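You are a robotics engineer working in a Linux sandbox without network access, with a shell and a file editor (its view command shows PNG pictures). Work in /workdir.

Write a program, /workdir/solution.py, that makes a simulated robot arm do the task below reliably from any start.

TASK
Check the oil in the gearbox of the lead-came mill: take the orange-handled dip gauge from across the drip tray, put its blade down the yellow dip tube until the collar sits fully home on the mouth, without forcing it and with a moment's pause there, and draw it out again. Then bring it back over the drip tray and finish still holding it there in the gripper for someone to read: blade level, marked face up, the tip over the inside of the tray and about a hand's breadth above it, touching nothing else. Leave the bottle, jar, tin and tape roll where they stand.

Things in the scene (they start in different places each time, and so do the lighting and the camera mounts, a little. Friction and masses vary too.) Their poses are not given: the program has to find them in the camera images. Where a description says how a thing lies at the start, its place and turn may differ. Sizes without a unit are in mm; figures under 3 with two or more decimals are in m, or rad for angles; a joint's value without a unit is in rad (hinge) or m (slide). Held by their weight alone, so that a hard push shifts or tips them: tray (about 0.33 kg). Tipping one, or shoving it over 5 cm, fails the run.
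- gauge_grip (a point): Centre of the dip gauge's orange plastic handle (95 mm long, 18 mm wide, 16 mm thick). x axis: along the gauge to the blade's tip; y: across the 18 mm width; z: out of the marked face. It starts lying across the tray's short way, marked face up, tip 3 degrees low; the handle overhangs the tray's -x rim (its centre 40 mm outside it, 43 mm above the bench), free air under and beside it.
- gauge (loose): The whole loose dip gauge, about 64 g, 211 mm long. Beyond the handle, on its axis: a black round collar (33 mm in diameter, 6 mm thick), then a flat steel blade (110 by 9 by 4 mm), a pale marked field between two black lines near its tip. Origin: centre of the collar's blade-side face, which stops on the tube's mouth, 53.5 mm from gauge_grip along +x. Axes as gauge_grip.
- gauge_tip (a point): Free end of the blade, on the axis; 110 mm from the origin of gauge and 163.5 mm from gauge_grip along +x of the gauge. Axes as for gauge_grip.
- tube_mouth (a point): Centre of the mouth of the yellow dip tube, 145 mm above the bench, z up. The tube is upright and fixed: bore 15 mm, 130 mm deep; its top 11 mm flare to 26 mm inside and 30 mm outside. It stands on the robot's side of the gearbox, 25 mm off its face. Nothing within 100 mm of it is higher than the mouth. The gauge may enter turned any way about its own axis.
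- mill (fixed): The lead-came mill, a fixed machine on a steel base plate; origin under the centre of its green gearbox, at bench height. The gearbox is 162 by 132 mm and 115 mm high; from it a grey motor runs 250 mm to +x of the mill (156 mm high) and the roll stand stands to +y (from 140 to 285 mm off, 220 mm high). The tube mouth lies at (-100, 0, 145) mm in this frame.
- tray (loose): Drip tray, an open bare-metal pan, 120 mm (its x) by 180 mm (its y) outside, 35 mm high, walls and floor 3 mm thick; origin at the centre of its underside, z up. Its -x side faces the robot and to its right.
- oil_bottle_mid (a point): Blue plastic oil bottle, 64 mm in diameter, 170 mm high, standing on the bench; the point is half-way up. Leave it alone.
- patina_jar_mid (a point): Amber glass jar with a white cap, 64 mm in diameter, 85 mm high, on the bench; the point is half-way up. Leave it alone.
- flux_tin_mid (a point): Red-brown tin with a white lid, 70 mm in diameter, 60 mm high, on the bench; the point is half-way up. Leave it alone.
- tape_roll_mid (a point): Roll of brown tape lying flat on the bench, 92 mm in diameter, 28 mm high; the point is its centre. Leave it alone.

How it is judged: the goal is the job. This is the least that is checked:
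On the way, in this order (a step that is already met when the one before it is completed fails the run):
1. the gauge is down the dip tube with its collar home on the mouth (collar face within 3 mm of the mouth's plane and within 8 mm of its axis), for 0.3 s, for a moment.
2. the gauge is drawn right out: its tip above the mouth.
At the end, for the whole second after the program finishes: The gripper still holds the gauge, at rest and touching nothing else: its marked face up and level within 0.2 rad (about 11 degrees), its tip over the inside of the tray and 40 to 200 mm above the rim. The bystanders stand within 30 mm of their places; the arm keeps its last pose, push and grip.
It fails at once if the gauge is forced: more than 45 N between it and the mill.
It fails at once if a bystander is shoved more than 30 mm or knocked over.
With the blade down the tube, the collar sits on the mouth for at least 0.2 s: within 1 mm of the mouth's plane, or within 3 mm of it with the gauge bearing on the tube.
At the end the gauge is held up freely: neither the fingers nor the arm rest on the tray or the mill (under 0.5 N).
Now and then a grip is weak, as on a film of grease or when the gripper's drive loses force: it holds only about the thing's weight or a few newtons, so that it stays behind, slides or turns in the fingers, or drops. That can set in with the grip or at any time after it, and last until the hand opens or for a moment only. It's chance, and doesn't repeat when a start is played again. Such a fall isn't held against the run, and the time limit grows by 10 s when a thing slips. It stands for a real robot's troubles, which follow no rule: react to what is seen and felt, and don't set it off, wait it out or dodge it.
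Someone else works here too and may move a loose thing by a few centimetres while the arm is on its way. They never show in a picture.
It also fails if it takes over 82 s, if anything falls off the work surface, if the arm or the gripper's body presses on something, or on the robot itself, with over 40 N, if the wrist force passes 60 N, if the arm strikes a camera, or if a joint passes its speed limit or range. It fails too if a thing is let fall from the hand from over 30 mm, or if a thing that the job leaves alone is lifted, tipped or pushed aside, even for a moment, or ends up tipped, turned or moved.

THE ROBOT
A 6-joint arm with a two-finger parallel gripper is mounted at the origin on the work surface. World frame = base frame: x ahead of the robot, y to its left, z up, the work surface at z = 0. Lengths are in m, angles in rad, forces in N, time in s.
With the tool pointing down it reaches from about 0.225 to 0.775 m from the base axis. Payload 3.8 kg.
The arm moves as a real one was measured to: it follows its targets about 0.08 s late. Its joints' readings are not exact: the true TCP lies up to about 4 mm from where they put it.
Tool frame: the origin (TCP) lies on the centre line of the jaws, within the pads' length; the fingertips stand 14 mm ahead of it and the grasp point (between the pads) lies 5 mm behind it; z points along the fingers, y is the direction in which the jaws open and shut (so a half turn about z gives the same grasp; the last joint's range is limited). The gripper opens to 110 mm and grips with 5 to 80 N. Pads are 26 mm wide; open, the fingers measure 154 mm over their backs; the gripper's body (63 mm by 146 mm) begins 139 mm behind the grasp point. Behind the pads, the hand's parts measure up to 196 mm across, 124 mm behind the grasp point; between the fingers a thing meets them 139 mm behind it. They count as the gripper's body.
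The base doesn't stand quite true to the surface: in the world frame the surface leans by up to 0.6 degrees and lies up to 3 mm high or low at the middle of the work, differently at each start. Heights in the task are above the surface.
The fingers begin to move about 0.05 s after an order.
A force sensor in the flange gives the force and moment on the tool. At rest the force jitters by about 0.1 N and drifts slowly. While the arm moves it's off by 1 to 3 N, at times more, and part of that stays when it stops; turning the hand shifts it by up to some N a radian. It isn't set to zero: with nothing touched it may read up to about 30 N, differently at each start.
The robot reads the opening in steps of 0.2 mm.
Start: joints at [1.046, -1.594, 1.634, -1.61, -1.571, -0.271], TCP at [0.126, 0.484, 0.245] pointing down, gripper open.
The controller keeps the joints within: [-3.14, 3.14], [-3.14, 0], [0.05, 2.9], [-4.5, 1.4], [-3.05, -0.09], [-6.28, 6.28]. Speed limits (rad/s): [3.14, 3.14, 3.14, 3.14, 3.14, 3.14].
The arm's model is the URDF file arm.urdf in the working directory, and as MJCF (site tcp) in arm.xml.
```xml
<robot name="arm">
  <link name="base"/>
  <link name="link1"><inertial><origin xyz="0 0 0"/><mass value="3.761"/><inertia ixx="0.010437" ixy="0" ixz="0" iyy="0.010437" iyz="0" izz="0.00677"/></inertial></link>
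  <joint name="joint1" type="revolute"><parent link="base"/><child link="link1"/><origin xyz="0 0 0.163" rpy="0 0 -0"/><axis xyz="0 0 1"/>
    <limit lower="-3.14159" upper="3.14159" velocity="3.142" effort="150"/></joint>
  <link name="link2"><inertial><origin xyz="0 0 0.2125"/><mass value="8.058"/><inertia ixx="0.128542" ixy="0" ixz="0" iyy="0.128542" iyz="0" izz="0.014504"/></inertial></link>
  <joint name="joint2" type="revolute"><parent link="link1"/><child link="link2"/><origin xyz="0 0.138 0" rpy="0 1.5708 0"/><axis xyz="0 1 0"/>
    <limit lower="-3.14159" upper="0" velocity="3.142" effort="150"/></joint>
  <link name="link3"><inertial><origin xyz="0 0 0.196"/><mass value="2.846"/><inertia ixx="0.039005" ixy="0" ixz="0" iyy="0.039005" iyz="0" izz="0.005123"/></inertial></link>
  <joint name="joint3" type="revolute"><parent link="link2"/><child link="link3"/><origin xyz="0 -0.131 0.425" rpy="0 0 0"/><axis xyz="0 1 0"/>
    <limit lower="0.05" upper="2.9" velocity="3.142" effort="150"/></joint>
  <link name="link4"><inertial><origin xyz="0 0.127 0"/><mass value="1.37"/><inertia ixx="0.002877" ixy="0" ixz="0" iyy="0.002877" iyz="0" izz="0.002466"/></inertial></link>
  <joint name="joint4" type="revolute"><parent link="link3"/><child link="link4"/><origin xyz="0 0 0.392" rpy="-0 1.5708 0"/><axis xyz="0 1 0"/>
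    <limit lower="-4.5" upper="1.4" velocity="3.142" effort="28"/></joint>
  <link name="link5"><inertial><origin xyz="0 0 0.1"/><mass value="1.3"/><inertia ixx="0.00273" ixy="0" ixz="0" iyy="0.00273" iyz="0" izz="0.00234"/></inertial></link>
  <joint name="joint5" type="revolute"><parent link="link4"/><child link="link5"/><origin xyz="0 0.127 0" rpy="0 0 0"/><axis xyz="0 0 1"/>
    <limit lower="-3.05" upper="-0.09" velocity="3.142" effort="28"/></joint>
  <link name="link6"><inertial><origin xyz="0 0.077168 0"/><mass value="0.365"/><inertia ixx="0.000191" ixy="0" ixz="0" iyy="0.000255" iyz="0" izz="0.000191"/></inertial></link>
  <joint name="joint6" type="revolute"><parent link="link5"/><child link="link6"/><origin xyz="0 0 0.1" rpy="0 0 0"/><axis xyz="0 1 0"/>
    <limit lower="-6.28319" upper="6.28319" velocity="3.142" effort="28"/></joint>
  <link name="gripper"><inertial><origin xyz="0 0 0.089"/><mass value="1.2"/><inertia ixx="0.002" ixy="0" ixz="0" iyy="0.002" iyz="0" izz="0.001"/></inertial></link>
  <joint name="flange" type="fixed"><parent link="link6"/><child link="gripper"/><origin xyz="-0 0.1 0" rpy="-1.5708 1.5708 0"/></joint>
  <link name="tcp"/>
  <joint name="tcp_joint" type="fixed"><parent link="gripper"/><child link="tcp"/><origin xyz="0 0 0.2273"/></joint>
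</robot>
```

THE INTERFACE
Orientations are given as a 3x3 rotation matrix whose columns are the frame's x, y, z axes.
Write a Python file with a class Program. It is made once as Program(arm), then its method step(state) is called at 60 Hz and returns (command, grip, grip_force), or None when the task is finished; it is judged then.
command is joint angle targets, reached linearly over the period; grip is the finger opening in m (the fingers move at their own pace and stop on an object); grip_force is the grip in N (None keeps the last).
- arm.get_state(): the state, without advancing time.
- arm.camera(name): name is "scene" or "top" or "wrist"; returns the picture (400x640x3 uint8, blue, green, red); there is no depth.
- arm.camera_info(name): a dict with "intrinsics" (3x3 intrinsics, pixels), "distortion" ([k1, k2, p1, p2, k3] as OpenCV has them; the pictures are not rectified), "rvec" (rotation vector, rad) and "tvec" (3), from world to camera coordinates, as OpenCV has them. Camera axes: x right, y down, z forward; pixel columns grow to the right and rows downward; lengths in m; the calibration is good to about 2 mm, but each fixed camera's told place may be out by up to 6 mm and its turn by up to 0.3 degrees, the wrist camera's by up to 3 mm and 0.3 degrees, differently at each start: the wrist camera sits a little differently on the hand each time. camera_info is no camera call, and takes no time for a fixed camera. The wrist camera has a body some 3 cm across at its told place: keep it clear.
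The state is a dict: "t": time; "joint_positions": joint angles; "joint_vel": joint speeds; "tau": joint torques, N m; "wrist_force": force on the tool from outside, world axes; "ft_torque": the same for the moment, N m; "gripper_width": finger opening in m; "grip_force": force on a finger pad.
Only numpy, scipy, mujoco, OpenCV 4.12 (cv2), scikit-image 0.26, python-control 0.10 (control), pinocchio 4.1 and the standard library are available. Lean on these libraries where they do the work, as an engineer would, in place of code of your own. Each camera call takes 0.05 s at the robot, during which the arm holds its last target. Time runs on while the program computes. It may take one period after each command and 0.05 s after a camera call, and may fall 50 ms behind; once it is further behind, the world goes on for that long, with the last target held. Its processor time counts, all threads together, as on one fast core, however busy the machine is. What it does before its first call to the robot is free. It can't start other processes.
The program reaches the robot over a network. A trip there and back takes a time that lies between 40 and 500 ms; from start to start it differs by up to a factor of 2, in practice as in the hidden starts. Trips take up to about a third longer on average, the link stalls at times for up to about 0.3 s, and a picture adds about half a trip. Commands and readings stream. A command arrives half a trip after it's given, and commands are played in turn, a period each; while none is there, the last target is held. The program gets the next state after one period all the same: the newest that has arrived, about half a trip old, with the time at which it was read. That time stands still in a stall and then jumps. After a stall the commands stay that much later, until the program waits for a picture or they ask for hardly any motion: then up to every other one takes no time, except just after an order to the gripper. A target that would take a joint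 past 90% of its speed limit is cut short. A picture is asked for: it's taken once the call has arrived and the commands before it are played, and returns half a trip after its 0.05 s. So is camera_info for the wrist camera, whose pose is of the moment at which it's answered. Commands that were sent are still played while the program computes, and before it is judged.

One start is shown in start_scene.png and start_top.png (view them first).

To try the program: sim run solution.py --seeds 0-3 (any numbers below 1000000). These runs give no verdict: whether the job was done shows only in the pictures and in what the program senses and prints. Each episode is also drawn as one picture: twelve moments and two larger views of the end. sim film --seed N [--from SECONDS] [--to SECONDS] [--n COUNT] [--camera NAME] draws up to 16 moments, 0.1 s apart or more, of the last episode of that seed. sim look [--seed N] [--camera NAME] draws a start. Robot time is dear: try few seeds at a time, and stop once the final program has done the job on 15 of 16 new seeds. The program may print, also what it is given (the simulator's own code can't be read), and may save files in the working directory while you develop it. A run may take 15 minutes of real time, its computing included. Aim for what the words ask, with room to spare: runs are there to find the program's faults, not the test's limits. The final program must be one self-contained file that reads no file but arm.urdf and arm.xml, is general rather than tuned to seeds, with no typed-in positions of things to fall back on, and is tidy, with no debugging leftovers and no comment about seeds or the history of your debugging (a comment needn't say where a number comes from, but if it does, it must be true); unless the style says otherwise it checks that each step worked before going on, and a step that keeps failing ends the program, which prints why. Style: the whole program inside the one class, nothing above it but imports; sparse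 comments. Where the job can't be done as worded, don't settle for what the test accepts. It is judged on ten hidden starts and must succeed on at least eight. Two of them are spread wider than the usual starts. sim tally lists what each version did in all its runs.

```bash
cd /workdir; ls -la; cat arm.xml; sim --help; nproc
```

View /workdir/start_scene.png

View /workdir/start_top.png

```text
total 732
drwxr-xr-x  3 agent agent   4096 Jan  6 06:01 .
drwxr-xr-x 23 root  root    4096 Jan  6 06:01 ..
-rw-r--r--  1 agent agent   2853 Jan  1  1970 arm.urdf
-rw-r--r--  1 agent agent   1907 Jan  1  1970 arm.xml
drwxr-xr-x  2 agent agent   4096 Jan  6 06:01 pics
-rw-r--r--  1 agent agent 385536 Jan  1  1970 start_scene.png
-rw-r--r--  1 agent agent 337603 Jan  1  1970 start_top.png
<mujoco model="arm">
  <compiler angle="radian" eulerseq="XYZ"/>
  <worldbody>
    <body name="link1" pos="0 0 0.163" euler="0 0 -0">
      <joint name="joint1" axis="0 0 1" range="-3.14159 3.14159" armature="2.93"/>
      <inertial pos="0 0 0" mass="3.761" fullinertia="0.010437 0.010437 0.00677 0 0 0"/>
      <body name="link2" pos="0 0.138 0" euler="0 1.5708 0">
        <joint name="joint2" axis="0 1 0" range="-3.14159 0" armature="2.94"/>
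        <inertial pos="0 0 0.2125" mass="8.058" fullinertia="0.128542 0.128542 0.014504 0 0 0"/>
        <body name="link3" pos="0 -0.131 0.425" euler="0 0 0">
          <joint name="joint3" axis="0 1 0" range="0.05 2.9" armature="2.6"/>
          <inertial pos="0 0 0.196" mass="2.846" fullinertia="0.039005 0.039005 0.005123 0 0 0"/>
          <body name="link4" pos="0 0 0.392" euler="-0 1.5708 0">
            <joint name="joint4" axis="0 1 0" range="-4.5 1.4" armature="0.307"/>
            <inertial pos="0 0.127 0" mass="1.37" fullinertia="0.002877 0.002877 0.002466 0 0 0"/>
            <body name="link5" pos="0 0.127 0" euler="0 0 0">
              <joint name="joint5" axis="0 0 1" range="-3.05 -0.09" armature="0.302"/>
              <inertial pos="0 0 0.1" mass="1.3" fullinertia="0.00273 0.00273 0.00234 0 0 0"/>
              <body name="link6" pos="0 0 0.1" euler="0 0 0">
                <joint name="joint6" axis="0 1 0" range="-6.28319 6.28319" armature="0.292"/>
                <inertial pos="0 0.077168 0" mass="0.365" fullinertia="0.000191 0.000255 0.000191 0 0 0"/>
                <body name="gripper" pos="-0 0.1 0" euler="-1.5708 1.5708 0">
                  <inertial pos="0 0 0.089" mass="1.2" diaginertia="0.002 0.002 0.001"/>
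                  <site name="tcp" pos="0 0 0.2273"/>
                </body>
              </body>
            </body>
          </body>
        </body>
      </body>
    </body>
  </worldbody>
</mujoco>usage: sim [-h] {run,look,film,tally} ...

positional arguments:
  {run,look,film,tally}

options:
  -h, --help            show this help message and exit
4
```

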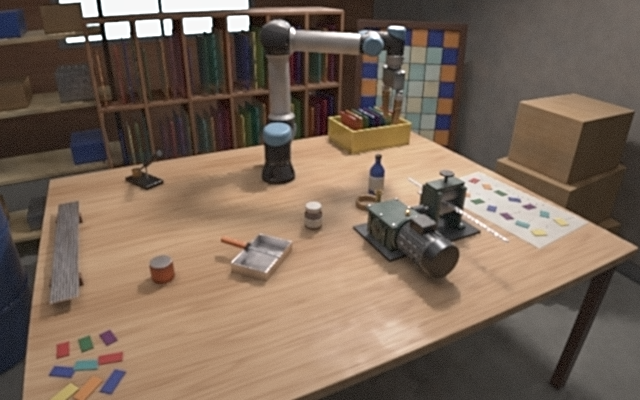

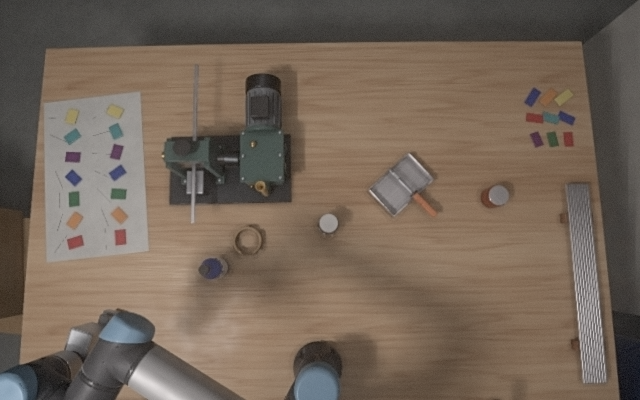

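```bash
cd /workdir; for c in run look film tally; do sim $c --help; done; ls pics; for s in 0 1 2 3 4 5; do sim look --seed $s --camera top; done; sim look --seed 0 --camera wrist; python -c "import sys;print(sys.version)"
```

```text
usage: sim run [-h] [--seeds SEEDS] [--film] program

positional arguments:
  program

options:
  -h, --help     show this help message and exit
  --seeds SEEDS
  --film
usage: sim look [-h] [--seed SEED] [--camera CAMERA]

options:
  -h, --help       show this help message and exit
  --seed SEED
  --camera CAMERA
usage: sim film [-h] [--seed SEED] [--from START] [--to STOP] [--n N]
                [--camera CAMERA]

options:
  -h, --help       show this help message and exit
  --seed SEED
  --from START
  --to STOP
  --n N
  --camera CAMERA
usage: sim tally [-h] [program]

positional arguments:
  program

options:
  -h, --help  show this help message and exit
picture: /workdir/pics/look_1.png
picture: /workdir/pics/look_2.png
picture: /workdir/pics/look_3.png
picture: /workdir/pics/look_4.png
picture: /workdir/pics/look_5.png
picture: /workdir/pics/look_6.png
picture: /workdir/pics/look_7.png
3.13.15 (main, Aug  5 2026, 12:25:43) [GCC 15.3.0]
```

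```bash
cd /workdir; python -c "
import cv2,numpy as np
im=[cv2.imread(f'pics/look_{i}.png') for i in range(1,8)]
print([i.shape for i in im])
cv2.imwrite('m.png',np.vstack([np.hstack(im[0:2]),np.hstack(im[2:4]),np.hstack(im[4:6])]))"
```

View /workdir/m.png

View /workdir/pics/look_7.png

```text
[(400, 640, 3), (400, 640, 3), (400, 640, 3), (400, 640, 3), (400, 640, 3), (400, 640, 3), (400, 640, 3)]
```

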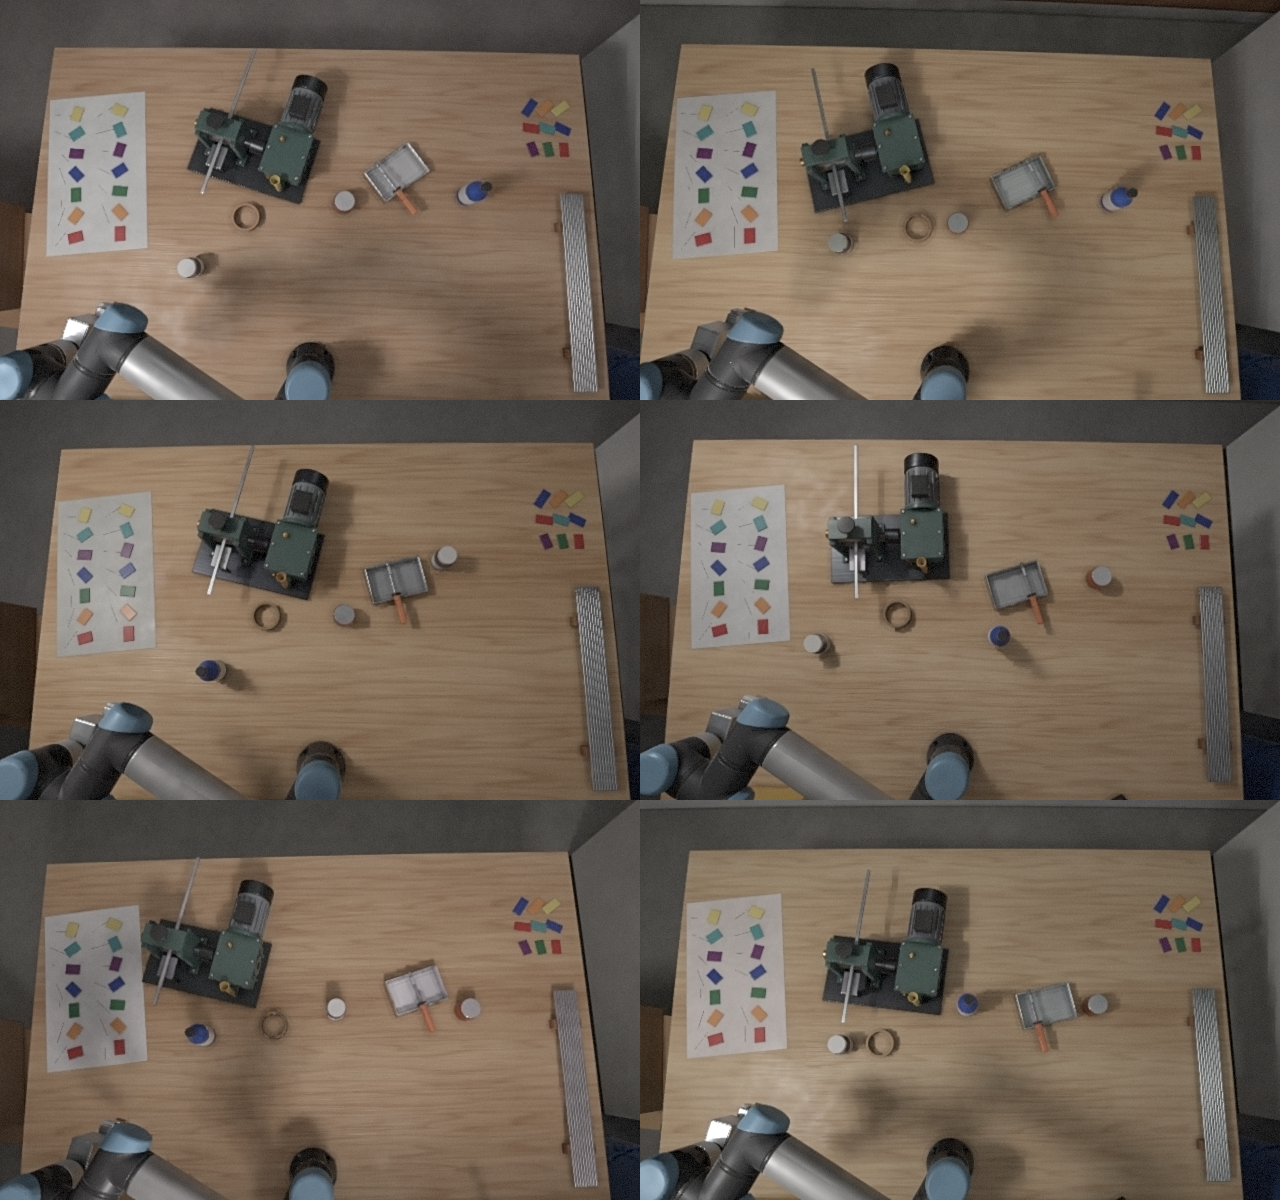

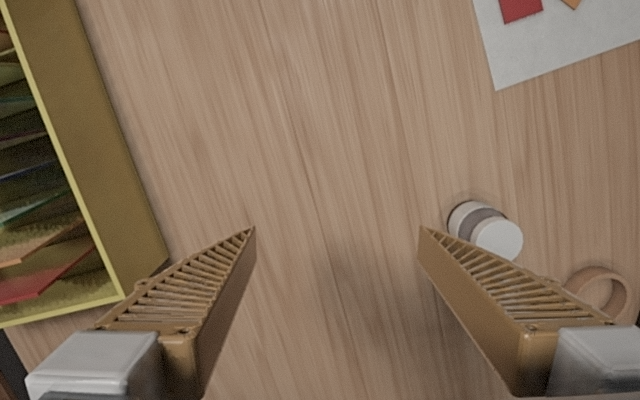

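```bash
cd /workdir; mkdir -p dev; cat > probe.py <<'E'
import numpy as np, cv2, mujoco, pickle
class Program:
    def __init__(s,arm):
        s.arm=arm; s.n=0
        s.m=mujoco.MjModel.from_xml_path('arm.xml'); s.d=mujoco.MjData(s.m)
    def step(s,st):
        np.set_printoptions(precision=4,suppress=True)
        s.n+=1
        if s.n==1:
            print(st); s.q=np.array(st['joint_positions'])
            s.d.qpos[:]=s.q; mujoco.mj_kinematics(s.m,s.d)
            R=s.d.site_xmat[0].reshape(3,3); p=s.d.site_xpos[0]; print(R,p)
            out={}
            for c in ['scene','top','wrist']:
                im=s.arm.camera(c); print(s.arm.get_state()['t']); i=s.arm.camera_info(c); print(c,i,s.arm.get_state()['t'])
                Rc=cv2.Rodrigues(np.array(i['rvec']))[0]; pc=-Rc.T@np.array(i['tvec']); print(pc,Rc.T)
                out[c]=(im,i)
            print('in tool',R.T@(pc-p),R.T@Rc.T)
            pickle.dump(out,open('dev/p0.pkl','wb'))
        if s.n>5: return None
        return s.q,0.11,20
E
sim run probe.py --seeds 0
```

```text
seed 0: ran (2.2 s)
  peaks (forces smoothed over 0.04 s; joint_speed as a share of its limit): {'wrist_N': 0.02, 'joint_speed': 0.0}
  printed:
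    {'t': 0.0, 'joint_positions': array([ 1.0457, -1.5943,  1.6338, -1.6103, -1.5708, -0.2713]), 'joint_vel': array([ 0.0015, -0.001 , -0.0016, -0.0022, -0.0019, -0.0001]), 'tau': array([  0.0159, -23.6238, -24.5624,  -2.8255,  -0.0066,   0.0055]), 'wrist_force': array([  8.4069,  16.3176, -27.3421]), 'ft_torque': array([ 0.6888, -0.0605,  0.1763]), 'grip_force': 0.0, 'gripper_width': 0.11046600000000001}
    [[-0.2511 -0.968  -0.    ]
     [-0.968   0.2511 -0.    ]
     [ 0.      0.     -1.    ]] [0.1255 0.484  0.2451]
    0.1583
    scene {'intrinsics': array([[435.2039,   0.    , 321.8182],
           [  0.    , 435.2039, 199.2619],
           [  0.    ,   0.    ,   1.    ]]), 'distortion': array([-0.1043,  0.    ,  0.    ,  0.    ,  0.    ]), 'rvec': array([ 1.821 ,  1.1024, -0.646 ]), 'tvec': array([-0.2074, -0.117 ,  1.9576])} 0.1583
    [ 1.6652 -0.6609  0.8243] [[ 0.4694  0.4219 -0.7757]
     [ 0.8829 -0.2132  0.4184]
     [ 0.0111 -0.8812 -0.4725]]
    0.375
    top {'intrinsics': array([[380.5739,   0.    , 319.2967],
           [  0.    , 380.5739, 205.7943],
           [  0.    ,   0.    ,   1.    ]]), 'distortion': array([-0.0265,  0.    ,  0.    ,  0.    ,  0.    ]), 'rvec': array([ 2.1543, -2.1316,  0.1498]), 'tvec': array([-0.0275,  0.5064,  1.1986])} 0.375
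    [ 0.3274 -0.0306  1.2593] [[ 0.011  -0.9893  0.1451]
     [-0.9999 -0.0101  0.0069]
     [-0.0053 -0.1452 -0.9894]]
    0.6
    wrist {'intrinsics': array([[344.4816,   0.    , 315.5541],
           [  0.    , 344.4816, 203.2054],
           [  0.    ,   0.    ,   1.    ]]), 'distortion': array([-0.0531,  0.    ,  0.    ,  0.    ,  0.    ]), 'rvec': array([-2.8716,  0.3673,  0.0465]), 'tvec': array([0.0124, 0.454 , 0.5815])} 0.7083
    [0.135  0.5673 0.4521] [[ 0.9678 -0.2439 -0.0623]
     [-0.2517 -0.9382 -0.2377]
     [-0.0005  0.2457 -0.9693]]
    in tool [-0.083   0.0118 -0.207 ] [[ 0.0007  0.9693  0.2457]
     [-1.      0.0005  0.0006]
     [ 0.0005 -0.2457  0.9693]]
seed 0 drawn, picture: /workdir/pics/film_1_0.png
1 run
```

```bash
cd /workdir; time (for s in $(seq 0 23); do f=$(sim look --seed $s --camera top | awk '{print $2}'); cp $f dev/top_$s.png; done); python -c "
import cv2,numpy as np
im=[cv2.imread(f'dev/top_{i}.png')[70:310,140:540] for i in range(0,24)]
cv2.imwrite('m.png',np.vstack([np.hstack(im[i:i+4]) for i in range(0,24,4)]))"; sim tally
```

View /workdir/m.png

```text
version 1, probe.py: 1 runs, on seeds 0; peak wrist force 0 N, highest fall 0 mm, largest shift of a thing to be left alone 0 mm
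The program as it stands hasn't run.

real	1m9.285s
user	0m1.007s
sys	0m0.772s
```

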